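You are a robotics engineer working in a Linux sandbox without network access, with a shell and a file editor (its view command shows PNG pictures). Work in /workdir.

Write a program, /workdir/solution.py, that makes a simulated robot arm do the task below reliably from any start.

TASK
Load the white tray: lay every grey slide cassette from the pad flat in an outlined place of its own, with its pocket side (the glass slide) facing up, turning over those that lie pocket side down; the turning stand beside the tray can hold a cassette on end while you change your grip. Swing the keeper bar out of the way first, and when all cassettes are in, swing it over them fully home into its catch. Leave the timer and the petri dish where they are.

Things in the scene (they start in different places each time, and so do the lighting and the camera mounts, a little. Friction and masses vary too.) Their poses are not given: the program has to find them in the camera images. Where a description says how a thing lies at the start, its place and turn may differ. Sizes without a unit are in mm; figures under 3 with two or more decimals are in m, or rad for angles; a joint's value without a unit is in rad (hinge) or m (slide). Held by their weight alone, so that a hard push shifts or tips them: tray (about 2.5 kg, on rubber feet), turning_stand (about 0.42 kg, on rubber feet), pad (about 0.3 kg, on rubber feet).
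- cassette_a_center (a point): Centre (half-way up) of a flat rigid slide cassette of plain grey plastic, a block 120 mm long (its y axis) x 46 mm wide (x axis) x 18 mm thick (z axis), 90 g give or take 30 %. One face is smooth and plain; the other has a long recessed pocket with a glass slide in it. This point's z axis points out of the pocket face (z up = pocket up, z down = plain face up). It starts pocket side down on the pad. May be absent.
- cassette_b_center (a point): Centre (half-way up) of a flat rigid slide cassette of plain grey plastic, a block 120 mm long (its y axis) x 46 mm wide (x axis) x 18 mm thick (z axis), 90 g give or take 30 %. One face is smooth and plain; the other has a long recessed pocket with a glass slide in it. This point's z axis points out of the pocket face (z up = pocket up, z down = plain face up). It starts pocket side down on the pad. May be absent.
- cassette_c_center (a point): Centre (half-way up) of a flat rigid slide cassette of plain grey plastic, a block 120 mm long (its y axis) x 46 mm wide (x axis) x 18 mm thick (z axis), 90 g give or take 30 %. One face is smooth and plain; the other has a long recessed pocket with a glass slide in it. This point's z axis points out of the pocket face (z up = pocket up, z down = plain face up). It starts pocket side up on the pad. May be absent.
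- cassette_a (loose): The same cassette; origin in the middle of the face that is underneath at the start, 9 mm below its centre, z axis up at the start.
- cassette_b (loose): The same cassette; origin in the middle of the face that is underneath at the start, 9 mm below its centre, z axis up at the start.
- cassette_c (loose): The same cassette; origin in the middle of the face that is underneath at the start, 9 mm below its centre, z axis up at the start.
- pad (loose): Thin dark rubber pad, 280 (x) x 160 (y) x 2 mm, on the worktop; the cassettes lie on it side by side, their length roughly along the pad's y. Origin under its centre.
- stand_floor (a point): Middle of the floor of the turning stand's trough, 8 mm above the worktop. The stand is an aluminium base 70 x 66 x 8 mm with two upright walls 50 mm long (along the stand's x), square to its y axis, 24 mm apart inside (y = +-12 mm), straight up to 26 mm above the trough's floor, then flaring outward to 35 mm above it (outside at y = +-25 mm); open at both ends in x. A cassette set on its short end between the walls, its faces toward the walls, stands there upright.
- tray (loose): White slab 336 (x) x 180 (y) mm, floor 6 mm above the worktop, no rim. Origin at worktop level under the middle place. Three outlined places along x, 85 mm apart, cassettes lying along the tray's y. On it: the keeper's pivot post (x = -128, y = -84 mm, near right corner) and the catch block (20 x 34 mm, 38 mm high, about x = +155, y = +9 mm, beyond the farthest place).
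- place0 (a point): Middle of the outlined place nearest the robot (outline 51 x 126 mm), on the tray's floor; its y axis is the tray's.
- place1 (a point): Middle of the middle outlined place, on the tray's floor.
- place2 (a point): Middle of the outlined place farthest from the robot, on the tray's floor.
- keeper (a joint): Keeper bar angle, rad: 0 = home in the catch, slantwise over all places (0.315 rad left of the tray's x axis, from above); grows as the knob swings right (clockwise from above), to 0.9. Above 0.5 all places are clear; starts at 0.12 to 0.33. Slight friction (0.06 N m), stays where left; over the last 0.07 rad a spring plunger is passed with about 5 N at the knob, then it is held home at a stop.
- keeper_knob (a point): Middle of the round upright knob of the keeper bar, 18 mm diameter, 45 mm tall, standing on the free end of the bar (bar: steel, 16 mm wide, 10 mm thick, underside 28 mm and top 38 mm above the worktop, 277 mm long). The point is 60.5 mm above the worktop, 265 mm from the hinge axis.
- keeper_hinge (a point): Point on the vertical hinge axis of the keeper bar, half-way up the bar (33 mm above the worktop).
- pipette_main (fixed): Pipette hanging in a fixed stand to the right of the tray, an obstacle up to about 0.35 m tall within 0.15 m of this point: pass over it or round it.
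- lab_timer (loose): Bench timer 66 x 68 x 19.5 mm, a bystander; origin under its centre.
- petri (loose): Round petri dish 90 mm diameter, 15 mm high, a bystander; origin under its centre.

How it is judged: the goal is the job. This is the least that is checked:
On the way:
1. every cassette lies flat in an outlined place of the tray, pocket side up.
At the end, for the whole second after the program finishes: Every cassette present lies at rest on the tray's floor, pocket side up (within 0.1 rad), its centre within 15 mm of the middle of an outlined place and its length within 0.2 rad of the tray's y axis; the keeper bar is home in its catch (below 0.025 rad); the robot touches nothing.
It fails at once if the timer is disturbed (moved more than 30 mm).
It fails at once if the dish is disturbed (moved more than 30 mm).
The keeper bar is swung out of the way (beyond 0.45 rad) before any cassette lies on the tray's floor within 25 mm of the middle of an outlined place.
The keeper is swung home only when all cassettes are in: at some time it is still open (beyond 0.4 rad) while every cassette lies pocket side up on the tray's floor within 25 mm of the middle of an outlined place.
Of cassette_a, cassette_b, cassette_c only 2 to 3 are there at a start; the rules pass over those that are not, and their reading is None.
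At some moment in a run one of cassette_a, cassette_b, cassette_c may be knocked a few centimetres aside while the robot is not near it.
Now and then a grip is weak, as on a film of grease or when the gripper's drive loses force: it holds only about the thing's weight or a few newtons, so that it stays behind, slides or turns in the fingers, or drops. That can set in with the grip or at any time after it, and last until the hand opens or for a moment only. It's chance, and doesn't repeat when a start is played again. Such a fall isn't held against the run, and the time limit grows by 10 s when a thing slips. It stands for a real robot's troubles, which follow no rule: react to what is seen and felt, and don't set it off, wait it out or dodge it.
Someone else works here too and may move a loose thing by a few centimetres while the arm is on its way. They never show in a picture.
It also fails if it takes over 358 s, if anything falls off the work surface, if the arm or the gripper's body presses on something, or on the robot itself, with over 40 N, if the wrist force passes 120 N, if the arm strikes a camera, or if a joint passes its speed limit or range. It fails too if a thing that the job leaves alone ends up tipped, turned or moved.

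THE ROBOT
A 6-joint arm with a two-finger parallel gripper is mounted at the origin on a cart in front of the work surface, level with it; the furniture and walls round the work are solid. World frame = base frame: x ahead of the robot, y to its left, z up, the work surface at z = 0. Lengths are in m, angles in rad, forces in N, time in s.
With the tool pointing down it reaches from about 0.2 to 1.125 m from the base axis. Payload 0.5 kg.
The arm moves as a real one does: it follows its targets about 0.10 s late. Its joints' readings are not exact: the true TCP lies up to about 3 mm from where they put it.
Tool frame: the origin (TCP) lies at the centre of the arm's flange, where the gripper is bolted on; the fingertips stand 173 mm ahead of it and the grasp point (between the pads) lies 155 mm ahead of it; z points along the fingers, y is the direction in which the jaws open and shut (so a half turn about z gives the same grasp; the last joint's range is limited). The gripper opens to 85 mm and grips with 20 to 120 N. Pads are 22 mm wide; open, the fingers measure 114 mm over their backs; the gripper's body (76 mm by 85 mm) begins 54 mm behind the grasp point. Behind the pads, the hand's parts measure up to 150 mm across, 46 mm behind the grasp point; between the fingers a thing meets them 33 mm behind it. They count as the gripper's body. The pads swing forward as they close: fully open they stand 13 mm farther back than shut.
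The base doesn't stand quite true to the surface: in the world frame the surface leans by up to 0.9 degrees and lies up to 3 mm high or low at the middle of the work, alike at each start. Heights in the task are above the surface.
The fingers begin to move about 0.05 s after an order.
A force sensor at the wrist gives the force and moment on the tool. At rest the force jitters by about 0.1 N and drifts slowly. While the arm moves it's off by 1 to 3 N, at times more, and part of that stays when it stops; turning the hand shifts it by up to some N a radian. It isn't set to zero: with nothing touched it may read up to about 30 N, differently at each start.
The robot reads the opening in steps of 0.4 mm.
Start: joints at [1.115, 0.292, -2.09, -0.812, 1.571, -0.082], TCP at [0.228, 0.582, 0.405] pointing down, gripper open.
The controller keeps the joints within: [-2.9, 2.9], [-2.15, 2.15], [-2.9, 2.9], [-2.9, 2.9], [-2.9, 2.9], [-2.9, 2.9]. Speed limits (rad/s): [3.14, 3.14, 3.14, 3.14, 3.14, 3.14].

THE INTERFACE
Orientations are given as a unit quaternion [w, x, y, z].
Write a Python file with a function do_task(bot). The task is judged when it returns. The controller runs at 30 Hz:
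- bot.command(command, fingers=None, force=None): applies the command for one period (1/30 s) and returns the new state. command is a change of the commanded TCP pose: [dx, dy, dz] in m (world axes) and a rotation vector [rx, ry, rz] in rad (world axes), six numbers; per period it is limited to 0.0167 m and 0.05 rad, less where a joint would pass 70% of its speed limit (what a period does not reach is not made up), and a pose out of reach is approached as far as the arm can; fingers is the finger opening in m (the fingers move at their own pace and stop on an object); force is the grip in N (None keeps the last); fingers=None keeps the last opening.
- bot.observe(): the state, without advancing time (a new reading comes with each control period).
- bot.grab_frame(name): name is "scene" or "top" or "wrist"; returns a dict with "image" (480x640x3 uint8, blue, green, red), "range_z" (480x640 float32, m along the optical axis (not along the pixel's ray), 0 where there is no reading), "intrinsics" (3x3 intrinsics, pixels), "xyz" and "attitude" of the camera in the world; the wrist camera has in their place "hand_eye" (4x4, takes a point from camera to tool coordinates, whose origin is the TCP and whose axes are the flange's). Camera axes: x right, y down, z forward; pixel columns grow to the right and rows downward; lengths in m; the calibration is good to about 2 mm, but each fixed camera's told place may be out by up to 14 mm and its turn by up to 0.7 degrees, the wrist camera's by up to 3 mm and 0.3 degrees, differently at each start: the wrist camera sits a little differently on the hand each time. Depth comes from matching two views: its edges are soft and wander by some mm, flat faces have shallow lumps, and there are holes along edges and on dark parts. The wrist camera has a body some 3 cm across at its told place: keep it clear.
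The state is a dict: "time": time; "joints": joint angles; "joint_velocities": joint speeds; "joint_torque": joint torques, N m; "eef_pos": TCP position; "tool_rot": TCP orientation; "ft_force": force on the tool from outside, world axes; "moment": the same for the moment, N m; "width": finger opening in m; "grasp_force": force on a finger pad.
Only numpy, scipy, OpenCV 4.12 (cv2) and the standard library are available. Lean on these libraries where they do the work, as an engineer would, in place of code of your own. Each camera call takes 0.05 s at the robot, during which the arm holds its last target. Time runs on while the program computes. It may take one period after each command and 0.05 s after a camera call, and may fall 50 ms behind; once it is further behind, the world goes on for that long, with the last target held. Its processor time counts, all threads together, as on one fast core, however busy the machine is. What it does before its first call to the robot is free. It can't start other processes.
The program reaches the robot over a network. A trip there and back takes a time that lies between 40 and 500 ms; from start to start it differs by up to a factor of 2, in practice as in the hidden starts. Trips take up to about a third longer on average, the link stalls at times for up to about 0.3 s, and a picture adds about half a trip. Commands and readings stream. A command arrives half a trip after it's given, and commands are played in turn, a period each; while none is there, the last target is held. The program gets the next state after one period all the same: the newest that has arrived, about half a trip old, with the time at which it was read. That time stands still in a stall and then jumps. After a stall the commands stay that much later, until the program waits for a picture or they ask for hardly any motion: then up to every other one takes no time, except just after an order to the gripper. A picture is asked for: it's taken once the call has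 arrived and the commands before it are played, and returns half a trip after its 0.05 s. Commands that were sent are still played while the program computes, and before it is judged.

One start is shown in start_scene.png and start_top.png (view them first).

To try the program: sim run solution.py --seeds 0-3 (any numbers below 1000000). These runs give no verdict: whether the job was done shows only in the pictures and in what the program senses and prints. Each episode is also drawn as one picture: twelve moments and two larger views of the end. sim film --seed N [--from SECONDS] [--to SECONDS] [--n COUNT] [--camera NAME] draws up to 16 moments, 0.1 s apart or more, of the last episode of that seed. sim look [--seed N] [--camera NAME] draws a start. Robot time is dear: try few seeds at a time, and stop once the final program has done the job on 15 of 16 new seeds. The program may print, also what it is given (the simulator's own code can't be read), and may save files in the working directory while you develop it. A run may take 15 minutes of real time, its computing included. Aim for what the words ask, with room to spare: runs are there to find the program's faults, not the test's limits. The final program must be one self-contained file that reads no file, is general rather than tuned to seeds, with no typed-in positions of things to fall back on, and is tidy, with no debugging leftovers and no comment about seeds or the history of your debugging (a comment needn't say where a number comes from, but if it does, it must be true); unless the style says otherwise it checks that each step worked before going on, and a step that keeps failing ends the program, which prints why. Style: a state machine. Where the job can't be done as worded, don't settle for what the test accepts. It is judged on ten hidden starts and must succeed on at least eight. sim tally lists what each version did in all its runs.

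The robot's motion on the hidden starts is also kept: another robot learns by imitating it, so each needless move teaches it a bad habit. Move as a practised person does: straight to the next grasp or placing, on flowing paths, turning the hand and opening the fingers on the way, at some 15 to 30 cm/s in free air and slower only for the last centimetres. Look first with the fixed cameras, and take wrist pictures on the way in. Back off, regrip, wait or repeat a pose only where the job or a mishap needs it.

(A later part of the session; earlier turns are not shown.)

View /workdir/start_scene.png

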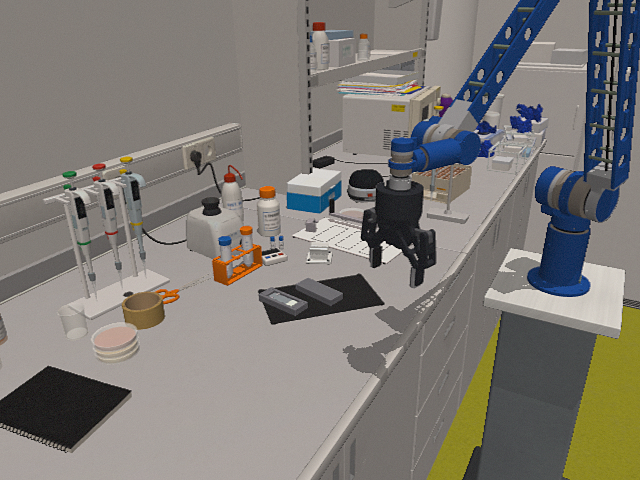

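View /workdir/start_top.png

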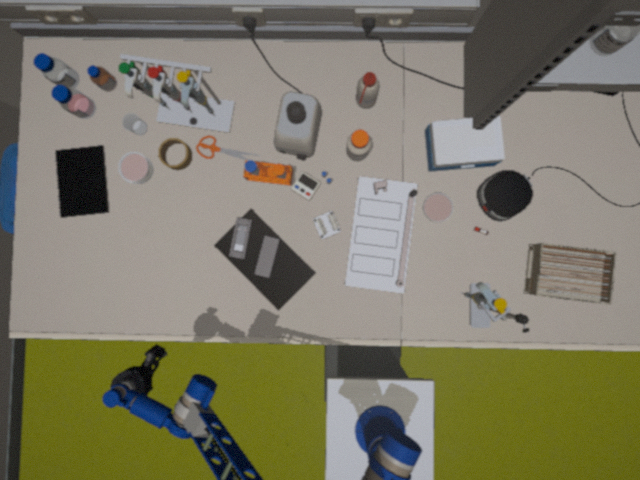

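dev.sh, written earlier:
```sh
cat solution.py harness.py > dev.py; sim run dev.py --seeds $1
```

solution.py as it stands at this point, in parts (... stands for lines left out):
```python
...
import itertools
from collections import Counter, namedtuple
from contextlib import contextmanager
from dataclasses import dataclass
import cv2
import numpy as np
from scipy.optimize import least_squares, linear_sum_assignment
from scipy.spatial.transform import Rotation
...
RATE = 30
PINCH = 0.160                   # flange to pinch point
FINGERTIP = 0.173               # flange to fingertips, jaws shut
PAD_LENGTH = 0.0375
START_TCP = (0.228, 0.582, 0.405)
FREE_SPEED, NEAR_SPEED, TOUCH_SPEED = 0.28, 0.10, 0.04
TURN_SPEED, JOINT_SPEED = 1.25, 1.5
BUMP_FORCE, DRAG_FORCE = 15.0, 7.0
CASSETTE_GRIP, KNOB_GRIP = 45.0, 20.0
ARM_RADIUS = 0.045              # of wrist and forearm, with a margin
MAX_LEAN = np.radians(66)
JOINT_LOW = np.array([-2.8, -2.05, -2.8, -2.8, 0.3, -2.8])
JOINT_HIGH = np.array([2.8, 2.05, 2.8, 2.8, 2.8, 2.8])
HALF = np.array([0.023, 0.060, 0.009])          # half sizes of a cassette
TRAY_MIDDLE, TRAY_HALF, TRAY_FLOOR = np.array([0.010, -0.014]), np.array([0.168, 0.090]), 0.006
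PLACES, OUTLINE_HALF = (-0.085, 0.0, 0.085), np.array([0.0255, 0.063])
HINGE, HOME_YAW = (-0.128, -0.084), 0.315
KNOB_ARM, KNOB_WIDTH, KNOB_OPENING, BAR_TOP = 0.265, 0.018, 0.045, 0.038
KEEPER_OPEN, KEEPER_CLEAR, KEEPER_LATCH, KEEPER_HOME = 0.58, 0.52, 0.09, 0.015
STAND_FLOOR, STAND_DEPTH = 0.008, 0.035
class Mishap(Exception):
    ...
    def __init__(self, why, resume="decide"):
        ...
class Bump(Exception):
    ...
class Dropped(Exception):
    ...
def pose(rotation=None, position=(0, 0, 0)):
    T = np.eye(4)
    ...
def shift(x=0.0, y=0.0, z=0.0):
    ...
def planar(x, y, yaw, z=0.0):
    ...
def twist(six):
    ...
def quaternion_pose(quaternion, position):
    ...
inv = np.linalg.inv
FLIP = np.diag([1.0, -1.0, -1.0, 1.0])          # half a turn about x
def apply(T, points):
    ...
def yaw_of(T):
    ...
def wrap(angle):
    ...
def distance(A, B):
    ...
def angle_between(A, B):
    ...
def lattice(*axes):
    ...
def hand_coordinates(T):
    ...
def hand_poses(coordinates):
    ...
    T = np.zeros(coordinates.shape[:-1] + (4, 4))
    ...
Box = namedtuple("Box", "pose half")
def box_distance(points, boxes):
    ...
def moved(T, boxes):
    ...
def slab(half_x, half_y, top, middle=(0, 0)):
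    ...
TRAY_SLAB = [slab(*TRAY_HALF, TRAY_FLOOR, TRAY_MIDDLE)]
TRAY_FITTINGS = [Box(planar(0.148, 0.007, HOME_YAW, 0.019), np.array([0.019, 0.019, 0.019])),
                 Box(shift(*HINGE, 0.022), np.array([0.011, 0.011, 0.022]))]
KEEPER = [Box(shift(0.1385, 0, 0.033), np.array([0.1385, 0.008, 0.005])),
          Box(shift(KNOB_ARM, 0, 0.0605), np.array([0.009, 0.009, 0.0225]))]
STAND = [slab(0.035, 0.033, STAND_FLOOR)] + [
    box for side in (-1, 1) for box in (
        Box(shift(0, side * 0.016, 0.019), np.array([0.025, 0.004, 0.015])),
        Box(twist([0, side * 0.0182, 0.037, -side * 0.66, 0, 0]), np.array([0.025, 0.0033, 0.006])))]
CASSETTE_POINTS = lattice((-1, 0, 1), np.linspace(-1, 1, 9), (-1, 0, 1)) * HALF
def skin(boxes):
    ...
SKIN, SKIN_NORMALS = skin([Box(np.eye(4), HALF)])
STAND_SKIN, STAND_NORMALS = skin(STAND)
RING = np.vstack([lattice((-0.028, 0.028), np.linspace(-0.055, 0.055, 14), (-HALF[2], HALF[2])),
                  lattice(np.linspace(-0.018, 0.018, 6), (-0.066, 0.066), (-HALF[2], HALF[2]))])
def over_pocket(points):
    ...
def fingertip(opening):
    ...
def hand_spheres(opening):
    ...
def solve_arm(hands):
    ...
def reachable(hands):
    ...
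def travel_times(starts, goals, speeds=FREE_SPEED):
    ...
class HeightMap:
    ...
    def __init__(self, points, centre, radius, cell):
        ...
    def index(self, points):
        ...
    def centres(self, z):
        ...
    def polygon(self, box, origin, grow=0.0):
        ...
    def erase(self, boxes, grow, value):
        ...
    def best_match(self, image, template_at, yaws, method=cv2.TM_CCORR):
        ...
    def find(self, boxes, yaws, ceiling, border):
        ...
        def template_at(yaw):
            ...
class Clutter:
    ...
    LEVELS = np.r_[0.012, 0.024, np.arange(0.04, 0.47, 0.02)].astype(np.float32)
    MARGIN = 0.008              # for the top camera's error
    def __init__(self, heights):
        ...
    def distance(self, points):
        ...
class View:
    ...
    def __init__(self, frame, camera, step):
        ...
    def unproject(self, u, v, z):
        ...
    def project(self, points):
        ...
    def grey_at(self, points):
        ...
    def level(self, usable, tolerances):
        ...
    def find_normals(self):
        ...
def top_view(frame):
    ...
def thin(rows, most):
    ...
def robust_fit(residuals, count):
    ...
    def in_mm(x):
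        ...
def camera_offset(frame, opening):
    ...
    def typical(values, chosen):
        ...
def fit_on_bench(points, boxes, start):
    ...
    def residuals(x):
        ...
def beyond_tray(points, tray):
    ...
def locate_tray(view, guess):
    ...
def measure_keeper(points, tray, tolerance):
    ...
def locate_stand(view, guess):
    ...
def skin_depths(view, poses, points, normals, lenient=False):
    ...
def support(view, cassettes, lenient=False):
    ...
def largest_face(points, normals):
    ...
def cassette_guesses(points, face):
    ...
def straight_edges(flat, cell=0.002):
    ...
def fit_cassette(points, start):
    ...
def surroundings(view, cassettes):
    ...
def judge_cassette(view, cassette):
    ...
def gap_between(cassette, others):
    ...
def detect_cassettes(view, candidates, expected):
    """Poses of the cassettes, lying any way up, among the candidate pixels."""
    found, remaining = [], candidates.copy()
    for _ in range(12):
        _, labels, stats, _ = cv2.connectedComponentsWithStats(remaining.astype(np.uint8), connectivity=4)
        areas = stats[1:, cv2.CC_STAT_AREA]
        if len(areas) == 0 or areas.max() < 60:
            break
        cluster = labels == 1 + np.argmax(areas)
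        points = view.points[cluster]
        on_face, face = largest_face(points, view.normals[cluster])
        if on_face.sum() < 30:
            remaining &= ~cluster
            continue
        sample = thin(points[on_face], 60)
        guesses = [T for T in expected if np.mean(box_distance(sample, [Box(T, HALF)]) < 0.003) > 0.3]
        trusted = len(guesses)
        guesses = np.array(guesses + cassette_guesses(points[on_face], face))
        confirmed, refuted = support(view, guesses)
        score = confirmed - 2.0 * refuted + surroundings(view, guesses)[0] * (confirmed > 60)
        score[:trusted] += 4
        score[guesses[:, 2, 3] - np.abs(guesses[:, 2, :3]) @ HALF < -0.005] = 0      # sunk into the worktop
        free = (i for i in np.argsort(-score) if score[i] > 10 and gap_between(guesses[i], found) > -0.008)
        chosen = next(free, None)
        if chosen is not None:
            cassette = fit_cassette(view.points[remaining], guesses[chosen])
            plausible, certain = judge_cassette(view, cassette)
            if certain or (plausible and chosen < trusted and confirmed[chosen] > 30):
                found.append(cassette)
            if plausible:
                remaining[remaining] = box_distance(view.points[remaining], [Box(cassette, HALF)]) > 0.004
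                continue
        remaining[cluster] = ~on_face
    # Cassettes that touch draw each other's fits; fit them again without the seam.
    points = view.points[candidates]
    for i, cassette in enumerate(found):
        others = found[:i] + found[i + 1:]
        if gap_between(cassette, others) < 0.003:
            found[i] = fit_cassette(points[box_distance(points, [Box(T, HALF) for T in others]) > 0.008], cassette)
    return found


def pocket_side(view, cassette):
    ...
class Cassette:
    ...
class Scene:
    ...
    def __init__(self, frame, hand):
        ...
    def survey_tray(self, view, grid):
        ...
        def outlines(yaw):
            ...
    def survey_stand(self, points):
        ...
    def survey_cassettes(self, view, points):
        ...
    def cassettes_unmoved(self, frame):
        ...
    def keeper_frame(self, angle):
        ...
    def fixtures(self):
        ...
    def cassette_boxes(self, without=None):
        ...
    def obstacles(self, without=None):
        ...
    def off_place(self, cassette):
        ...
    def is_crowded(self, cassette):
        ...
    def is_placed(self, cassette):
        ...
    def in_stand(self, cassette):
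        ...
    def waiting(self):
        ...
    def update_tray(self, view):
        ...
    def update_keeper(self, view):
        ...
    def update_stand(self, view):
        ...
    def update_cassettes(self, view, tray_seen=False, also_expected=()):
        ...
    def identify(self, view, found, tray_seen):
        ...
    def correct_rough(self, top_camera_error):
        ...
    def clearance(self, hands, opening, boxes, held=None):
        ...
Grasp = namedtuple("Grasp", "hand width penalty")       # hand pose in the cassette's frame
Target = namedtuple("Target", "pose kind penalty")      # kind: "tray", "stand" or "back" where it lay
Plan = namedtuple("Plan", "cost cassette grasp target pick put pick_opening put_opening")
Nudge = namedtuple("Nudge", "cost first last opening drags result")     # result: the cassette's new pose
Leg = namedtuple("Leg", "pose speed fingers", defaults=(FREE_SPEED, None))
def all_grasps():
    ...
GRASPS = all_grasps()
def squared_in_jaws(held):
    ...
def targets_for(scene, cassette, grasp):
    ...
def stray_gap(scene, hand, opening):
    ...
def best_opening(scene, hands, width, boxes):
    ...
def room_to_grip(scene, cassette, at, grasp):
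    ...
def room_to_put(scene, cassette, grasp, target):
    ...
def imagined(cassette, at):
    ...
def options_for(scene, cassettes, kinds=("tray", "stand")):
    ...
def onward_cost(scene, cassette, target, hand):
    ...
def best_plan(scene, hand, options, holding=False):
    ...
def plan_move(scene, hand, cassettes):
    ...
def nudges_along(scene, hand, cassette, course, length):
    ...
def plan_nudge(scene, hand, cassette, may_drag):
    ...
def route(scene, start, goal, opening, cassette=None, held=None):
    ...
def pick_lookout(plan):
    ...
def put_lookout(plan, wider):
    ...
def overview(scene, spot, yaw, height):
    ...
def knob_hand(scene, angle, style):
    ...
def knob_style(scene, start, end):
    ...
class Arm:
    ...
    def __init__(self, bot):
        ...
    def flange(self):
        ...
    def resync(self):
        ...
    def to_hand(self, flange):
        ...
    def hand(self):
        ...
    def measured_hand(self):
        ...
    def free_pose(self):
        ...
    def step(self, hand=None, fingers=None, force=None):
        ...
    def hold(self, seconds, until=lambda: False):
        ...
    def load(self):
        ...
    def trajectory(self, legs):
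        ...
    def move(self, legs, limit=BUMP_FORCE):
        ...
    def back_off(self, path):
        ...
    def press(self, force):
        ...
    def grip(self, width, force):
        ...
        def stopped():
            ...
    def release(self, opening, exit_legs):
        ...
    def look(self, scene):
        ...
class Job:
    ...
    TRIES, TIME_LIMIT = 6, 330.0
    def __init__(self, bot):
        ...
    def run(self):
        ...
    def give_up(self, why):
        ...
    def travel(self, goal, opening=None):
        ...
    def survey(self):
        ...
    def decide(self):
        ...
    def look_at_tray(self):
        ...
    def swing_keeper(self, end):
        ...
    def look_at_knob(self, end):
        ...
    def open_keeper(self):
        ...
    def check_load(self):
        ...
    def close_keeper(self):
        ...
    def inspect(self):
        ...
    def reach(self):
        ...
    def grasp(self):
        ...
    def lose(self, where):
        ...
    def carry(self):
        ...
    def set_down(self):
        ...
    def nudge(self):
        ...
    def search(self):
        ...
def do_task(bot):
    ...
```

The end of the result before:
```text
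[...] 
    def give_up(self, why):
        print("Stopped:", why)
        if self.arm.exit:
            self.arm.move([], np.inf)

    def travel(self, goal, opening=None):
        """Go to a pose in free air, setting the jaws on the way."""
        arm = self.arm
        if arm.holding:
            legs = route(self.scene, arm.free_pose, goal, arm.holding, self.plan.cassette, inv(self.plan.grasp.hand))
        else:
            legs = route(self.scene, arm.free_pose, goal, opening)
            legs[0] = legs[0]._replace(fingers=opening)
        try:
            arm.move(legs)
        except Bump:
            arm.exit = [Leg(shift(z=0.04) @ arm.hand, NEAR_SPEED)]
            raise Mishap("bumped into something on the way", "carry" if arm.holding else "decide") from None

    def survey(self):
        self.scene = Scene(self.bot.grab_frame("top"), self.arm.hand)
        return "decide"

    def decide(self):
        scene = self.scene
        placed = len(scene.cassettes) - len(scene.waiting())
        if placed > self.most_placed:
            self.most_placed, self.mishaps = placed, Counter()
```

```bash
cd /workdir && sed -n '/^    def decide/,$p' solution.py
```

```bash
cd /workdir && sed -n 350,480p solution.py; cat harness.py dev.sh t8.py ed.py; sim tally
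```

```text
    def decide(self):
        scene = self.scene
        placed = len(scene.cassettes) - len(scene.waiting())
        if placed > self.most_placed:
            self.most_placed, self.mishaps = placed, Counter()
        if any(c.lost for c in scene.cassettes):
            return "search"
        if not scene.waiting():
            return "check_load"
        if scene.keeper < KEEPER_CLEAR:
            return "open_keeper"
        self.plan = plan_move(scene, self.arm.free_pose, scene.waiting())
        return "reach" if self.plan else "nudge"

    # -- the keeper

    def look_at_tray(self):
        """A wrist picture that shows tray and keeper; taken from higher up if the first one doesn't."""
        scene, arm = self.scene, self.arm
        for retry in (False, True):
            if retry:
                self.travel(overview(scene, scene.tray[:3, 3], yaw_of(scene.tray), 0.25), KNOB_OPENING)
            view = arm.look(scene)
            if scene.update_tray(view) and scene.update_keeper(view):
                return view
        raise Mishap("the tray and its keeper are not in view")

    def swing_keeper(self, end):
        """Grip the knob and lead it round the hinge; the last bit into the catch goes slowly."""
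        scene, arm, start = self.scene, self.arm, self.scene.keeper
        style = knob_style(scene, start, end)
        on_knob = knob_hand(scene, start, style)
        try:
            arm.move(route(scene, arm.hand, shift(z=0.035) @ on_knob, KNOB_OPENING) + [Leg(on_knob, NEAR_SPEED)])
        except Bump:
            arm.exit = [Leg(shift(z=0.03) @ arm.hand, NEAR_SPEED)]
            raise Mishap("bumped on the way to the knob") from None
        swung = arm.grip(KNOB_WIDTH, KNOB_GRIP)
        if swung:
            angles = np.linspace(start, end, int(abs(end - start) / 0.03) + 2)[1:]
            legs = [Leg(knob_hand(scene, a, style), 0.15 if a > KEEPER_LATCH else TOUCH_SPEED) for a in angles]
            arm.step(fingers=KNOB_WIDTH + 0.0015)       # a little play, so that the hand can't drag the tray
            try:
                arm.move(legs, 2 * BUMP_FORCE)
                arm.hold(0.15)
                scene.keeper = max(end, 0.0)
            except Bump:
                swung = False
        arm.release(KNOB_OPENING, [Leg(shift(z=0.045) @ arm.hand, 0.18)])
        return swung

    def look_at_knob(self, end):
        scene = self.scene
        on_knob = knob_hand(scene, scene.keeper, knob_style(scene, scene.keeper, end))
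        self.travel(shift(z=0.055) @ on_knob @ shift(-0.015), KNOB_OPENING)
        self.look_at_tray()

    def open_keeper(self):
        self.look_at_knob(KEEPER_OPEN)
        if self.scene.keeper < KEEPER_CLEAR and not self.swing_keeper(KEEPER_OPEN):
            raise Mishap("the knob did not come along")
        return "decide"

    def check_load(self):
        """On the way to the knob, make sure that no cassette has been moved since it was laid down."""
        self.look_at_knob(0.0)
        return "close_keeper" if self.scene.cassettes_unmoved(self.bot.grab_frame("top")) else "inspect"

    def close_keeper(self):
        self.swing_keeper(-0.007)       # aimed just past the stop, to take up the play in the jaws
        return "inspect"

    def inspect(self):
        """Back away above the tray and look at all of it."""
        scene = self.scene
        middle = apply(scene.tray, np.array([0.045, -0.02, 0]))
        self.travel(overview(scene, middle, yaw_of(scene.tray), 0.235), KNOB_OPENING)
        seen = scene.update_cassettes(self.look_at_tray(), tray_seen=True)
        for cassette in scene.cassettes:
            cassette.lost = cassette not in seen
        if scene.waiting():
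            raise Mishap("a cassette is not in its place")
        if scene.keeper >= KEEPER_HOME:
            raise Mishap(f"the cassettes are in, the keeper still stands at {scene.keeper:.3f} rad", "close_keeper")
        return "done"

    # -- the cassettes

    def reach(self):
        """Go to just short of the planned grip, look, and plan it afresh from what is seen."""
        scene, arm, aimed = self.scene, self.arm, self.plan
        self.travel(pick_lookout(aimed), aimed.pick_opening)
        view = arm.look(scene)
        if not scene.in_stand(aimed.cassette):
            scene.update_stand(view)
        tray_seen = beyond_tray(aimed.cassette.pose[:3, 3], scene.tray) < 0 and scene.update_tray(view)
        if aimed.cassette not in scene.update_cassettes(view, tray_seen):
            aimed.cassette.lost = True
            raise Mishap("the cassette is not where it was")
        if scene.is_placed(aimed.cassette):
            return "decide"
        self.plan = plan_move(scene, arm.hand, [aimed.cassette])
        if self.plan is None:
            raise Mishap("no room for the fingers at this cassette")
        if distance(self.plan.pick, aimed.pick) > 0.06 or angle_between(self.plan.pick, aimed.pick) > 0.7:
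            raise Mishap("the cassette needs another grip", "reach")
        return "grasp"

    def grasp(self):
        arm, plan = self.arm, self.plan
        try:
            arm.move([Leg(plan.pick @ shift(z=-0.034), 0.15, plan.pick_opening),
                      Leg(plan.pick @ shift(z=-0.008), NEAR_SPEED), Leg(plan.pick, TOUCH_SPEED)])
        except Bump:
            raise Mishap("the fingers bumped on the way in") from None
        if not arm.grip(plan.grasp.width, CASSETTE_GRIP) or arm.state["grasp_force"] < CASSETTE_GRIP / 4:
            arm.release(plan.pick_opening, [Leg(plan.pick @ shift(z=-0.034), NEAR_SPEED)])
            raise Mishap("the jaws got no firm hold of the cassette")
        self.origin, self.poor_views = plan.cassette.pose, 0
        lift = STAND_DEPTH + 0.015 if self.scene.in_stand(plan.cassette) else 0.035
        arm.exit = [Leg(shift(z=lift) @ arm.hand, 0.15)]
        return "carry"

    def lose(self, where):
        """Note that the cassette left the jaws with the hand at `where`."""
        cassette = self.plan.cassette
        if distance(where, self.origin) > 0.08:
            cassette.pose, cassette.lost = shift(*where[:2, 3], HALF[2]), True
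        self.arm.release(0.07, [Leg(shift(z=0.01) @ self.arm.hand, NEAR_SPEED)])
        return Mishap("the cassette slipped out of the jaws")

    def carry(self):
        """Bring the cassette above its target, and see both the target and how it sits in the jaws."""
        scene, arm, aimed = self.scene, self.arm, self.plan
        cassette = aimed.cassette
        try:
            self.travel(put_lookout(aimed, min(self.poor_views, 3)))
        except Dropped as dropped:
            raise self.lose(*dropped.args) from None
        view = arm.look(scene)
        if arm.state["width"] < arm.holding - 0.008:
            raise self.lose(arm.hand)
        cassette.pose = arm.measured_hand @ inv(aimed.grasp.hand)
        tray_seen = aimed.target.kind == "tray" and scene.update_tray(view)
        if tray_seen:
            scene.update_keeper(view)
        target_seen = scene.update_stand(view) if aimed.target.kind == "stand" else tray_seen
        swung = [arm.measured_hand @ twist([0, 0, 0, 0, angle, 0]) @ inv(aimed.grasp.hand)
                 for angle in np.arange(-1.6, 1.7, 0.1)]
        held_seen = cassette in scene.update_cassettes(view, tray_seen, swung)
        if not (held_seen and (target_seen or aimed.target.kind == "back")):
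            self.poor_views += 1
            raise Mishap("can't make out the cassette in the jaws and its target", "carry")
        self.poor_views = 0
        grasp = aimed.grasp._replace(hand=inv(squared_in_jaws(inv(arm.measured_hand) @ cassette.pose)))
        # The cassette's pose is known up to half a turn about its pocket's axis.
        targets = targets_for(scene, cassette, grasp) + [
            Target(self.origin @ planar(0, 0, yaw), "back", 40.0) for yaw in (0, np.pi)]
        plan = best_plan(scene, arm.hand, [(cassette, grasp, target) for target in targets], holding=True)
        if plan is None:
            raise Mishap("nowhere to put the cassette", "carry")
        self.plan = plan
        if (plan.target.kind != aimed.target.kind or distance(plan.put, aimed.put) > 0.06
                or angle_between(plan.put, aimed.put) > 0.25):
            raise Mishap("the cassette turned in the jaws, or its target moved or is taken", "carry")
        return "set_down"

    def set_down(self):
        arm, plan = self.arm, self.plan
        if plan.target.kind == "stand":
            # Slow through the flared mouth, where the arm is still settling sideways.
            profile = ((STAND_DEPTH + 0.008, 0.08), (STAND_DEPTH - 0.011, 0.05), (0.007, NEAR_SPEED))
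        else:
            profile = ((0.032, 0.18), (0.009, NEAR_SPEED))
        try:
            arm.move([Leg(shift(z=z) @ plan.put, speed) for z, speed in profile + ((0.0, TOUCH_SPEED),)],
                     1.5 * BUMP_FORCE)
        except Bump:
            raise Mishap("the cassette bumped on the way down", "carry") from None
        except Dropped:
            print("The cassette slipped out of the jaws just above its target.")
        arm.hold(0.07)
        plan.cassette.pose = plan.target.pose
        arm.release(plan.put_opening, [Leg(arm.hand @ shift(z=-0.03), 0.18)])
        return "decide"

    def nudge(self):
        """No cassette has room for the fingers: look closely, and if that is so, move one clear."""
        scene, arm = self.scene, self.arm
        waiting = sorted(scene.waiting(), key=lambda c: (not scene.is_crowded(c), -scene.off_place(c)))
        cassette = waiting[self.mishaps["nudge"] // 2 % len(waiting)]
        self.travel(overview(scene, cassette.pose[:3, 3], yaw_of(arm.hand), 0.12), 0.05)
        cassette.lost = cassette not in scene.update_cassettes(arm.look(scene))
        if cassette.lost or plan_move(scene, arm.hand, scene.waiting()):
            raise Mishap("the cassettes lie otherwise than thought")
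        nudge = plan_nudge(scene, arm.hand, cassette, may_drag=self.mishaps["nudge"] % 3 < 2)
        if nudge is None:
            raise Mishap("a cassette can be neither gripped nor nudged clear")
        legs = route(scene, arm.hand, shift(z=0.025) @ nudge.first, nudge.opening)
        legs[0] = legs[0]._replace(fingers=nudge.opening)
        try:
            arm.move(legs + [Leg(nudge.first, TOUCH_SPEED)])
            depth = arm.press(DRAG_FORCE) if nudge.drags else 0.0
            arm.move([Leg(shift(z=-depth) @ nudge.last, TOUCH_SPEED)], 2.5 * BUMP_FORCE)
            cassette.pose = nudge.result
        except Bump:
            pass
        retreat = np.zeros(2) if nudge.drags else (nudge.first - nudge.last)[:2, 3] / 8
        arm.exit = [Leg(shift(*retreat, 0.035) @ arm.hand, NEAR_SPEED)]
        raise Mishap("a cassette was hemmed in and had to be nudged")

    def search(self):
        """Look down on where a missing cassette was last, then on the bench round about."""
        scene = self.scene
        cassette = next(c for c in scene.cassettes if c.lost)
        spot = cassette.pose[:3, 3]
        for dx, dy, height in ((0, 0, 0.2), (-0.1, 0, 0.28), (0, 0.15, 0.28), (0.12, 0, 0.28), (0, -0.15, 0.28)):
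            self.travel(overview(scene, spot + (dx, dy, 0), yaw_of(self.arm.hand), height), 0.08)
            if cassette in scene.update_cassettes(self.arm.look(scene)):
                return "decide"
        raise Mishap("a cassette can't be found")


def do_task(bot):
    Job(bot).run()
```

```text
        u, v = (np.rint(p[..., i] / z * self.K[i, i] + self.K[i, 2]).astype(int) for i in (0, 1))
        rows, columns = self.depth.shape
        inside = (u >= 0) & (u < columns) & (v >= 0) & (v < rows)
        return np.clip(u, 0, columns - 1), np.clip(v, 0, rows - 1), z, inside

    def grey_at(self, points):
        u, v, _, _ = self.project(points)
        return self.grey[v, u].astype(np.float32)

    def level(self, usable, tolerances):
        """Fit the worktop, move the cloud so that it lies at z = 0, and return that correction."""
        points = self.points[usable & self.valid & (np.abs(self.points[..., 2]) < 0.05)]
        points = thin(points, 3000)
        if len(points) < 300:
            return np.eye(4)
        middle = points.mean(0)
        design = np.c_[points[:, :2] - middle[:2], np.ones(len(points))]
        plane = np.array([0, 0, np.median(points[:, 2])])
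        for tolerance in tolerances:
            near = design * (np.abs(points[:, 2] - design @ plane) < tolerance)[:, None]
            plane = np.linalg.solve(near.T @ near + np.diag([0.05, 0.05, 1e-6]), near.T @ points[:, 2])
        correction = (shift(*middle[:2]) @ twist([0, 0, 0, -plane[1], plane[0], 0])
                      @ shift(-middle[0], -middle[1], -plane[2]))
        self.camera, self.points = correction @ self.camera, apply(correction, self.points)
        return correction

    def find_normals(self):
        """Add surface normals, and drop the smeared points that trail behind edges."""
        known = self.valid.astype(np.float32)
        share = cv2.blur(known, (3, 3))
        smooth = cv2.blur(self.points.astype(np.float32) * known[..., None], (3, 3))
        smooth /= np.maximum(share, 0.1)[..., None]
        normals = np.cross(cv2.Sobel(smooth, -1, 0, 1), cv2.Sobel(smooth, -1, 1, 0))
        self.normals = normals / (np.linalg.norm(normals, axis=2, keepdims=True) + 1e-12)
        rays = self.camera[:3, 3] - self.points
        self.range = np.linalg.norm(rays, axis=2) + 1e-9
        self.valid &= (np.einsum("ijk,ijk->ij", self.normals, rays) > 0.2 * self.range) & (share > 0.5)


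def top_view(frame):
    view = View(frame, quaternion_pose(frame["attitude"], frame["xyz"]), 1)
    x, y = view.points[..., 0], view.points[..., 1]
    view.level((x > 0.3) & (np.hypot(x, y) < 1.0), (0.03, 0.015, 0.008, 0.005, 0.004))
    return view


def thin(rows, most):
    return rows[np.linspace(0, len(rows) - 1, most).astype(int)] if len(rows) > most else rows


def robust_fit(residuals, count):
    """Parameters, from zero, that bring most of the residuals (m) to zero; they move only on evidence."""
    def in_mm(x):
        return np.r_[residuals(x) * 1000, x * 100]
    return least_squares(in_mm, np.zeros(count), loss="cauchy", f_scale=1.2, x_scale=0.01,
                         ftol=1e-4, max_nfev=20).x


def camera_offset(frame, opening):
    """How far the wrist camera sits from its told place, from the finger pads in its picture."""
    view = View(frame, shift(z=-PINCH) @ frame["hand_eye"], 1)
    jaw, heel = opening / 2, fingertip(opening) - PAD_LENGTH
    x, y, z = view.points[view.valid].T

    def typical(values, chosen):
        chosen = chosen & (np.abs(values) < 0.005)
        return np.median(values[chosen]) if chosen.sum() >= 10 else 0.0

    shank = (z > heel + 0.007) & (z < heel + 0.025)
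    inner_face = shank & (np.abs(x) < 0.006)
    dy = (typical(y - jaw, inner_face) + typical(y + jaw, inner_face)) / 2
    outward = np.abs(y - dy) - jaw
    dx = typical(x - 0.011, shank & (np.abs(outward - 0.003) < 0.0015))
    dz = typical(z - heel, (np.abs(x - dx - 0.006) < 0.003) & (np.abs(outward - 0.0022) < 0.0012))
    return shift(-dx, -dy, -dz)


def fit_on_bench(points, boxes, start):
    """Refine the place and turn of a shape that stands on the worktop."""
    def residuals(x):
        local = apply(inv(start @ planar(*x)), points)
        return np.minimum(box_distance(local, boxes), points[:, 2])
    return start @ planar(*robust_fit(residuals, 3))


def beyond_tray(points, tray):
    """How far outside the tray's edge the points lie, seen from above."""
    return np.max(np.abs(apply(inv(tray), points)[..., :2] - TRAY_MIDDLE) - TRAY_HALF, -1)


def locate_tray(view, guess):
    """The tray's pose from the low step round its slab, or None if the picture doesn't bear it out."""
    points = view.points[view.valid & (view.points[..., 2] < TRAY_FLOOR + 0.0025)]
    heights = HeightMap(points, guess[:2, 3], 0.3, 0.004)
    score, tray = heights.find(TRAY_SLAB, yaw_of(guess) + np.arange(-6, 7) * 0.035, TRAY_FLOOR, 0.02)
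    if score < 0.08:
        return None
    for band in (0.010, 0.004):
        tray = fit_on_bench(thin(points[np.abs(beyond_tray(points, tray)) < band], 1200), TRAY_SLAB, tray)
    beyond, raised = beyond_tray(points, tray), points[:, 2] > TRAY_FLOOR / 2
    inside, outside = raised[np.abs(beyond + 0.008) < 0.005], raised[np.abs(beyond - 0.008) < 0.005]
    return tray if min(len(inside), len(outside)) > 100 and inside.mean() > 0.9 and outside.mean() < 0.2 else None


def measure_keeper(points, tray, tolerance):
    """The keeper's angle from the points on top of its bar, or None if it is not in view."""
    local = apply(inv(tray @ planar(*HINGE, HOME_YAW)), points[np.abs(points[:, 2] - BAR_TOP) < tolerance])
    radius, angle = np.hypot(local[:, 0], local[:, 1]), -np.arctan2(local[:, 1], local[:, 0])
    on_bar = (radius > 0.07) & (radius < 0.245) & (angle > -0.1) & (angle < 1.0)
    radius, angle = radius[on_bar], angle[on_bar]
    trials = np.arange(-0.02, 0.93, 0.01)
    hits = np.abs(angle - trials[:, None]) * radius < 0.010
    hits = hits[np.argmax(hits.sum(1))]
    if hits.sum() < 25:
        return None
    return float(np.average(angle[hits], weights=radius[hits] ** 2))


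def locate_stand(view, guess):
    points = view.points[view.valid & (view.points[..., 2] < 0.048)]
    heights = HeightMap(points, guess[:2, 3], 0.125, 0.0025)
    score, stand = heights.find(STAND, yaw_of(guess) + np.arange(-6, 7) * 0.09, 0.035, 0.004)
    if score < 0.1:
        return None
    # Seen from one side, a wall's two faces are easily confused: settle that by what is in sight.
    trials = np.array([stand @ shift(x, y) for x in (0, -0.004, 0.004) for y in np.arange(-5, 6) * 0.002])
    under = skin_depths(view, trials, STAND_SKIN, STAND_NORMALS)[:, STAND_SKIN[:, 2] > 0.004]
    stand = trials[np.argmax(np.sum(np.abs(under) < 0.002, 1) - 2 * np.sum(under > 0.004, 1))]
    for band in (0.005, 0.003):
        near = points[(box_distance(apply(inv(stand), points), STAND) < band) & (points[:, 2] > 0.003)]
        if len(near) < 150:

# ---- dev harness
import pickle as _pk, os as _os, builtins as _bi
_cur=['']
def do_task(bot):
    import traceback
    name='/workdir/runs/%d_%d.pkl'%(len(_os.listdir('/workdir/runs')),_os.getpid());out=open(name,'wb',buffering=0)
    def ev(*a): out.write(_pk.dumps(a))
    def pr(*a): ev('trace','%.1f PRINT %s'%(job.arm.state['time'],' '.join(map(str,a))));_bi.print(*a)
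    globals()['print']=pr
    class Rec:
        def observe(s): return bot.observe()
        def command(s,c,f=None,force=None):
            st=bot.command(c,f,force);ev('log',(st,np.array(c),f,_cur[0]));return st
        def grab_frame(s,n):
            f=bot.grab_frame(n);f['name']=n;f['s']=bot.observe();f['state']=_cur[0];ev('frames',f);return f
    job=Job(Rec());pend=[]
    def st():
        s=job.scene;return dict(tray=s.tray.copy(),keeper=s.keeper,stand=s.stand.copy(),cassettes=[(c.pose.copy(),c.face_known,c.lost) for c in s.cassettes])
    def snap():
        if pend: sh=pend.pop();sh['after']=st();ev('shots',sh)
    look=job.arm.look;mv=job.arm.move
    def look2(scene):
        snap();b=st();v=look(scene);pend.append(dict(camera=v.camera.copy(),before=b,bench=job.arm.bench.copy(),hand=job.arm.measured_hand,time=job.arm.state['time']));return v
    def mv2(*a):
        snap();return mv(*a)
    job.arm.look=look2;job.arm.move=mv2
    for n in ('survey','decide','open_keeper','inspect','close_keeper','reach','grasp','carry','set_down','search','nudge','check_load'):
        if not hasattr(job,n): continue
        def w(f=getattr(job,n),n=n):
            _cur[0]=n;p=job.plan;x=''
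            if n in('grasp','set_down','reach'):
                h=hand_coordinates(p.pick if n!='set_down' else p.put)
                x='%s %s open %s %s'%((h[:3]*1e3).round(1),np.degrees(h[3:]).round(),p.pick_opening if n!='set_down' else p.put_opening,p.target.kind)
            if n!='decide': ev('trace','%.1f %s %s'%(job.arm.state['time'],n,x))
            return f()
        setattr(job,n,w)
    ev('fix',job.arm.camera_fix)
    try: job.run()
    except Exception: print(traceback.format_exc())
    snap();s=job.scene
    if s: print(name,'keeper %.4f'%s.keeper,[((inv(s.tray)@c.pose)[:3,3]*1e3).round(1).tolist()+[round(float((inv(s.tray)@c.pose)[0,1]),3),round(float(c.pose[2,2]))] for c in s.cassettes])
cat solution.py harness.py > dev.py; sim run dev.py --seeds $1
from t1 import *
import solution as S,sys
np.set_printoptions(suppress=True,precision=3,linewidth=200)
fc=S.fit_cassette
def fit(p,st):
    T=fc(p,st);print('     fit',T[:3,3],T[:3,1],'z',T[2,2].round(2),'pre',np.ravel(support(V,st[None])),'post',np.ravel(support(V,T[None])),judge_cassette(V,T),np.ravel(support(V,T[None],True)));return T
S.fit_cassette=fit
for a in sys.argv[1:]:
    r,k=a.split(':');d=load(glob.glob('runs/%s_*'%r)[0]);s,V,arm=replay(d,int(k));print(a,[c.pose[:3,3] for c in s.cassettes],'stand',s.update_stand(V));print("   seen",len(s.update_cassettes(V)),"strays",len(s.strays))
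s=open('solution.py').read()
def rep(a,b):
    global s
    assert s.count(a)==1,(s.count(a),a)
    s=s.replace(a,b)
def between(a,b,new):
    global s
    assert s.count(a)==1,a
    i=s.index(a);j=s.index(b,i);s=s[:i]+new+s[j:]
def save(): open('solution.py','w').write(s)
version 1, cap.py: 6 runs, on seeds 0-5; peak wrist force 0 N, highest fall 0 mm, largest shift of a thing to be left alone 0 mm
version 2, cap2.py: 1 runs, on seeds 2; peak wrist force 1 N, highest fall 0 mm, largest shift of a thing to be left alone 0 mm
version 3, dev.py: 1 runs, on seeds 2; peak wrist force 40 N, highest fall 0 mm, largest shift of a thing to be left alone 2 mm
version 4, dev.py: 1 runs, on seeds 2; peak wrist force 19 N, highest fall 0 mm, largest shift of a thing to be left alone 0 mm
version 5, dev.py: 4 runs, on seeds 0-3; peak wrist force 28 N, highest fall 0 mm, largest shift of a thing to be left alone 0 mm
version 6, dev.py: 4 runs, on seeds 3-6; peak wrist force 12 N, highest fall 0 mm, largest shift of a thing to be left alone 3 mm
version 7, dev.py: 4 runs, on seeds 6-9; peak wrist force 69 N, highest fall 18 mm, largest shift of a thing to be left alone 0 mm
version 8, dev.py: 1 runs, on seeds 7; peak wrist force 15 N, highest fall 0 mm, largest shift of a thing to be left alone 0 mm
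version 9, dev.py: 8 runs, on seeds 10-17; peak wrist force 17 N, highest fall 0 mm, largest shift of a thing to be left alone 0 mm
The program as it stands hasn't run.
```

```bash
cd /workdir && cat t1.py | head -60; python3 show.py runs/21_* | tail -50
```

```text
import pickle,glob,time,cv2,numpy as np
from solution import *
def draw(im,view,boxes,col,sc=1,off=(0,0)):
    for T,h in boxes:
        c=lattice((-1,1),(-1,1),(-1,1));P=apply(T,c*h)
        if np.allclose(T[2,3],0): P[:,2]=np.maximum(P[:,2],0)
        p=apply(inv(view.camera),P)
        if (p[:,2]<.02).any(): continue
        uv=((p[:,:2]/p[:,2:]*view.K[0,0]+view.K[:2,2]-off+.5)*sc-.5)*16
        for i in range(8):
            for j in range(i):
                if (c[i]!=c[j]).sum()==1: cv2.line(im,tuple(uv[i].astype(int)),tuple(uv[j].astype(int)),col,1,cv2.LINE_AA,4)
def drawscene(im,view,s,**k):
    draw(im,view,s.fixtures()+moved(s.tray,TRAY_SLAB),(0,200,0),**k)
    draw(im,view,[Box(s.tray@shift(x,0,.006),np.r_[OUTLINE_HALF,0]) for x in PLACES],(0,200,255),**k)
    for c in s.cassettes: draw(im,view,[Box(c.pose,HALF)],(255,0,255) if not c.face_known or c.lost else (0,0,255) if (view.camera[:3,3]-c.pose[:3,3])@c.pose[:3,2]>0 else (255,100,0),**k)
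if __name__=='__main__':
  A=[]
  for p in sorted(glob.glob('data/c*')):
    d=pickle.load(open(p,'rb'));f=d['top'];t=time.time();o=camera_offset(d['wrist'],.0855)[:3,3];t1=time.time()
    s=Scene(f);print(p,(o*1e3).round(1),round(t1-t,2),round(time.time()-t1,2),s.keeper,s.tray[:2,3],s.stand[:2,3],len(s.cassettes))
    view=View(f,quaternion_pose(f['attitude'],f['xyz']),1);view.level((view.points[...,0]>.3)&(np.hypot(view.points[...,0],view.points[...,1])<1),(0.03, 0.015, 0.008, 0.005, 0.004))
    im=cv2.resize(f['image'][140:340,190:490],None,fx=2.2,fy=2.2,interpolation=cv2.INTER_CUBIC);drawscene(im,view,s,sc=2.2,off=(190,140));A.append(im)
  cv2.imwrite('/tmp/a.png',np.vstack([np.hstack(A[:3]),np.hstack(A[3:6])]))
def load(p):
    d={k:[] for k in('log','frames','shots','trace','fix')};f=open(p,'rb')
    try:
        while 1:
            k,v=pickle.load(f);d[k].append(v)
            if k=='shots': v['i']=max(i for i,x in enumerate(d['frames']) if x['s']['time']<=v['time'] and x['name']=='wrist')
    except (EOFError,pickle.UnpicklingError): pass
    d['fix']=d['fix'][0];return d
_S={}
def replay(d,k,which="before"):
    sh=d['shots'][k];f=d['frames'][sh['i']]
    s=d.get("S") or Scene([x for x in d["frames"] if x["name"]=="top"][0],hand_poses([.228,.582,.245,1.197,0,0]));d["S"]=s;a=sh[which];s.rough=set()
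    s.tray,s.keeper,s.stand=a['tray'],a['keeper'],a['stand'];s.cassettes=[Cassette(*c) for c in a['cassettes']]
    class Bot:
        def observe(b): return f['s']
        def command(b,*a): return f['s']
        def grab_frame(b,n): return f
    arm=Arm(Bot());arm.camera_fix=d['fix'];arm.bench=sh['bench'];v=arm.look(s);return s,v,arm
0.0 survey 
0.0 open_keeper 
7.6 reach [362.  350.   16.1] [-7.  0.  0.] open 0.06 tray
11.4 grasp [377.3 333.6  16.4] [-1. -0. -0.] open 0.068 tray
13.1 carry 
15.7 set_down [527.3   7.2  19.1] [-95.   1.  -0.] open 0.068 tray
16.9 reach [389.8 422.5  20.8] [  2. -35.  -0.] open 0.068 stand
20.1 grasp [389.7 422.6  20.7] [  2. -35.   0.] open 0.068 stand
21.8 carry 
24.6 set_down [457.1 238.2  98. ] [-41.  55.   0.] open 0.068 stand
26.1 reach [443.  250.4  96. ] [-41. -55.  -0.] open 0.068 tray
29.3 grasp [441.4 247.3  96.3] [-41. -55.  -0.] open 0.068 tray
30.9 carry 
34.4 set_down [444.7  42.1  26.2] [85. 35.  0.] open 0.068 tray
35.8 reach [465.5 509.6  20.4] [185. -35.  -0.] open 0.068 stand
39.1 grasp [467.  508.7  20.7] [185. -35.  -0.] open 0.068 stand
40.7 carry 
43.4 set_down [442.5 249.1  93.4] [139.  55.  -0.] open 0.068 stand
45.0 reach [456.7 236.8 113. ] [139. -55.   0.] open 0.068 tray
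48.2 grasp [458.  235.8 113.5] [138. -55.  -0.] open 0.068 tray
49.8 carry 
52.6 set_down [617.   44.1  25.6] [85. 35. -0.] open 0.068 tray
54.0 check_load 
57.2 close_keeper 
61.1 inspect 
63.4 PRINT 63.4 s, inspect: a cassette is not in its place
63.4 open_keeper 
68.7 nudge 
76.3 PRINT 76.3 s, nudge: a cassette was hemmed in and had to be nudged
76.3 reach [565.4 -38.   20.4] [-94.  -0.   0.] open 0.068 tray
77.9 grasp [567.3 -39.2  20.3] [-93.  -0.  -0.] open 0.068 tray
79.5 carry 
81.1 PRINT 81.1 s, carry: can't make out the cassette in the jaws and its target
81.1 carry 
82.2 PRINT 82.2 s, carry: can't make out the cassette in the jaws and its target
82.2 carry 
83.3 PRINT 83.3 s, carry: can't make out the cassette in the jaws and its target
83.3 carry 
84.3 PRINT 84.3 s, carry: can't make out the cassette in the jaws and its target
84.3 carry 
85.3 PRINT 85.3 s, carry: can't make out the cassette in the jaws and its target
85.3 carry 
86.2 PRINT 86.2 s, carry: can't make out the cassette in the jaws and its target
86.2 PRINT Stopped: carry keeps failing: can't make out the cassette in the jaws and its target
86.2 PRINT /workdir/runs/21_2300.pkl keeper 0.5809 [[86.4, -0.9, 197.6, 0.0, 1], [-11.9, 39.6, 14.9, 0.039, 1], [-86.5, 1.2, 15.2, -0.006, 1]]
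```

```bash
cd /workdir && python3 - <<'E'
from ed import *
rep("""            if certain or (plausible and chosen < trusted and confirmed[chosen] > 30):
""","""            foreseen = any(distance(T, cassette) < 0.012 and abs(T[:3, 1] @ cassette[:3, 1]) > 0.97
                           for T in guesses[:trusted])
            if certain or (plausible and foreseen and confirmed[chosen] > 30):
""")
save()
E
cat > t14.py <<'E'
from t1 import *
import solution as S,sys
np.set_printoptions(suppress=True,precision=3,linewidth=200)
fc=S.fit_cassette
def fit(p,st):
    T=fc(p,st);print('     fit',T[:3,3],T[:3,1],'z',T[2,2].round(2),'pre',np.ravel(support(V,st[None])),judge_cassette(V,T));return T
S.fit_cassette=fit
d=load(glob.glob('runs/21_*')[0])
for k in range(len(d['shots'])):
    if d['frames'][d['shots'][k]['i']]['state']!='carry' or d['shots'][k]['time']<75: continue
    s,V,arm=replay(d,k);c=s.cassettes[0]
    g=inv(c.pose)@arm.measured_hand
    print(k,d['shots'][k]['time'],g[:3,3],[c.pose[:3,3] for c in s.cassettes])
    sh=d['shots'][k];c.pose=sh['after']['cassettes'][0][0];g=inv(c.pose)@arm.measured_hand;print(g[:3,3])
    sw=[arm.measured_hand@twist([0,0,0,0,a,0])@inv(g) for a in np.arange(-1.6,1.7,.1)]
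    s.update_tray(V);t=time.time();seen=s.update_cassettes(V,True,sw);print(c in seen,time.time()-t,(inv(c.pose)@arm.measured_hand)[:3,3],c.face_known)
E
python3 t14.py
```

```text
16 81.1417 [-0.041  0.048  0.11 ] [array([0.57 , 0.006, 0.015]), array([0.519, 0.048, 0.015]), array([0.442, 0.015, 0.015])]
[0.    0.045 0.005]
     fit [0.613 0.    0.12 ] [-0.081 -0.997  0.002] z 1.0 pre [90  1] (True, np.False_)
     fit [0.442 0.016 0.015] [ 0.093  0.996 -0.   ] z 1.0 pre [197   8] (True, np.True_)
     fit [0.519 0.048 0.015] [0.109 0.994 0.001] z 1.0 pre [115   0] (True, np.True_)
True 0.04648113250732422 [0.001 0.045 0.005] True
17 82.1917 [-0.001  0.045  0.033] [array([0.612, 0.   , 0.12 ]), array([0.519, 0.048, 0.015]), array([0.442, 0.016, 0.015])]
[-0.     0.045  0.005]
     fit [0.611 0.    0.148] [-0.084 -0.996  0.001] z 1.0 pre [89  5] (True, np.False_)
     fit [0.441 0.015 0.015] [-0.093 -0.996  0.001] z 1.0 pre [211   6] (True, np.True_)
     fit [0.519 0.048 0.015] [ 0.113  0.994 -0.002] z 1.0 pre [134   1] (True, np.True_)
True 0.04104161262512207 [-0.002  0.045  0.005] True
18 83.275 [-0.     0.045  0.029] [array([ 0.613, -0.   ,  0.148]), array([0.519, 0.048, 0.015]), array([0.441, 0.015, 0.015])]
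[-0.     0.045  0.005]
     fit [ 0.615 -0.     0.172] [-0.08  -0.997 -0.004] z 1.0 pre [90  2] (True, np.False_)
     fit [0.441 0.015 0.015] [ 0.081  0.997 -0.002] z 1.0 pre [207  13] (True, np.True_)
     fit [0.518 0.048 0.015] [ 0.096  0.995 -0.008] z 1.0 pre [151   0] (True, np.True_)
True 0.040456295013427734 [0.002 0.045 0.005] True
19 84.325 [-0.     0.045  0.03 ] [array([ 0.613, -0.   ,  0.172]), array([0.518, 0.048, 0.015]), array([0.441, 0.015, 0.015])]
[-0.     0.045  0.005]
     fit [0.614 0.    0.198] [-0.08  -0.997  0.   ] z 1.0 pre [92  3] (True, np.False_)
     fit [0.441 0.016 0.015] [-0.093 -0.996  0.001] z 1.0 pre [216   4] (True, np.True_)
     fit [0.517 0.048 0.015] [ 0.096  0.995 -0.008] z 1.0 pre [162   4] (True, np.True_)
True 0.04296994209289551 [0.001 0.045 0.005] True
20 85.2833 [0.    0.046 0.005] [array([0.613, 0.   , 0.198]), array([0.517, 0.048, 0.015]), array([0.441, 0.016, 0.015])]
[0.    0.045 0.005]
     fit [ 0.612 -0.     0.197] [-0.083 -0.997  0.004] z 1.0 pre [89  2] (True, np.False_)
     fit [0.441 0.015 0.015] [-0.094 -0.996  0.003] z 1.0 pre [214   5] (True, np.True_)
     fit [0.518 0.048 0.015] [ 0.117  0.993 -0.012] z 1.0 pre [152   4] (True, np.True_)
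True 0.04056072235107422 [-0.001  0.045  0.005] True
21 86.2083 [-0.     0.045  0.005] [array([ 0.613, -0.001,  0.198]), array([0.518, 0.048, 0.015]), array([0.441, 0.015, 0.015])]
[-0.     0.045  0.005]
     fit [ 0.615 -0.001  0.198] [-0.082 -0.997 -0.   ] z 1.0 pre [89  4] (True, np.False_)
     fit [0.441 0.016 0.015] [-0.089 -0.996  0.003] z 1.0 pre [214   5] (True, np.True_)
     fit [0.519 0.048 0.015] [ 0.124  0.992 -0.006] z 1.0 pre [163   2] (True, np.True_)
True 0.039842844009399414 [0.002 0.045 0.005] True
```

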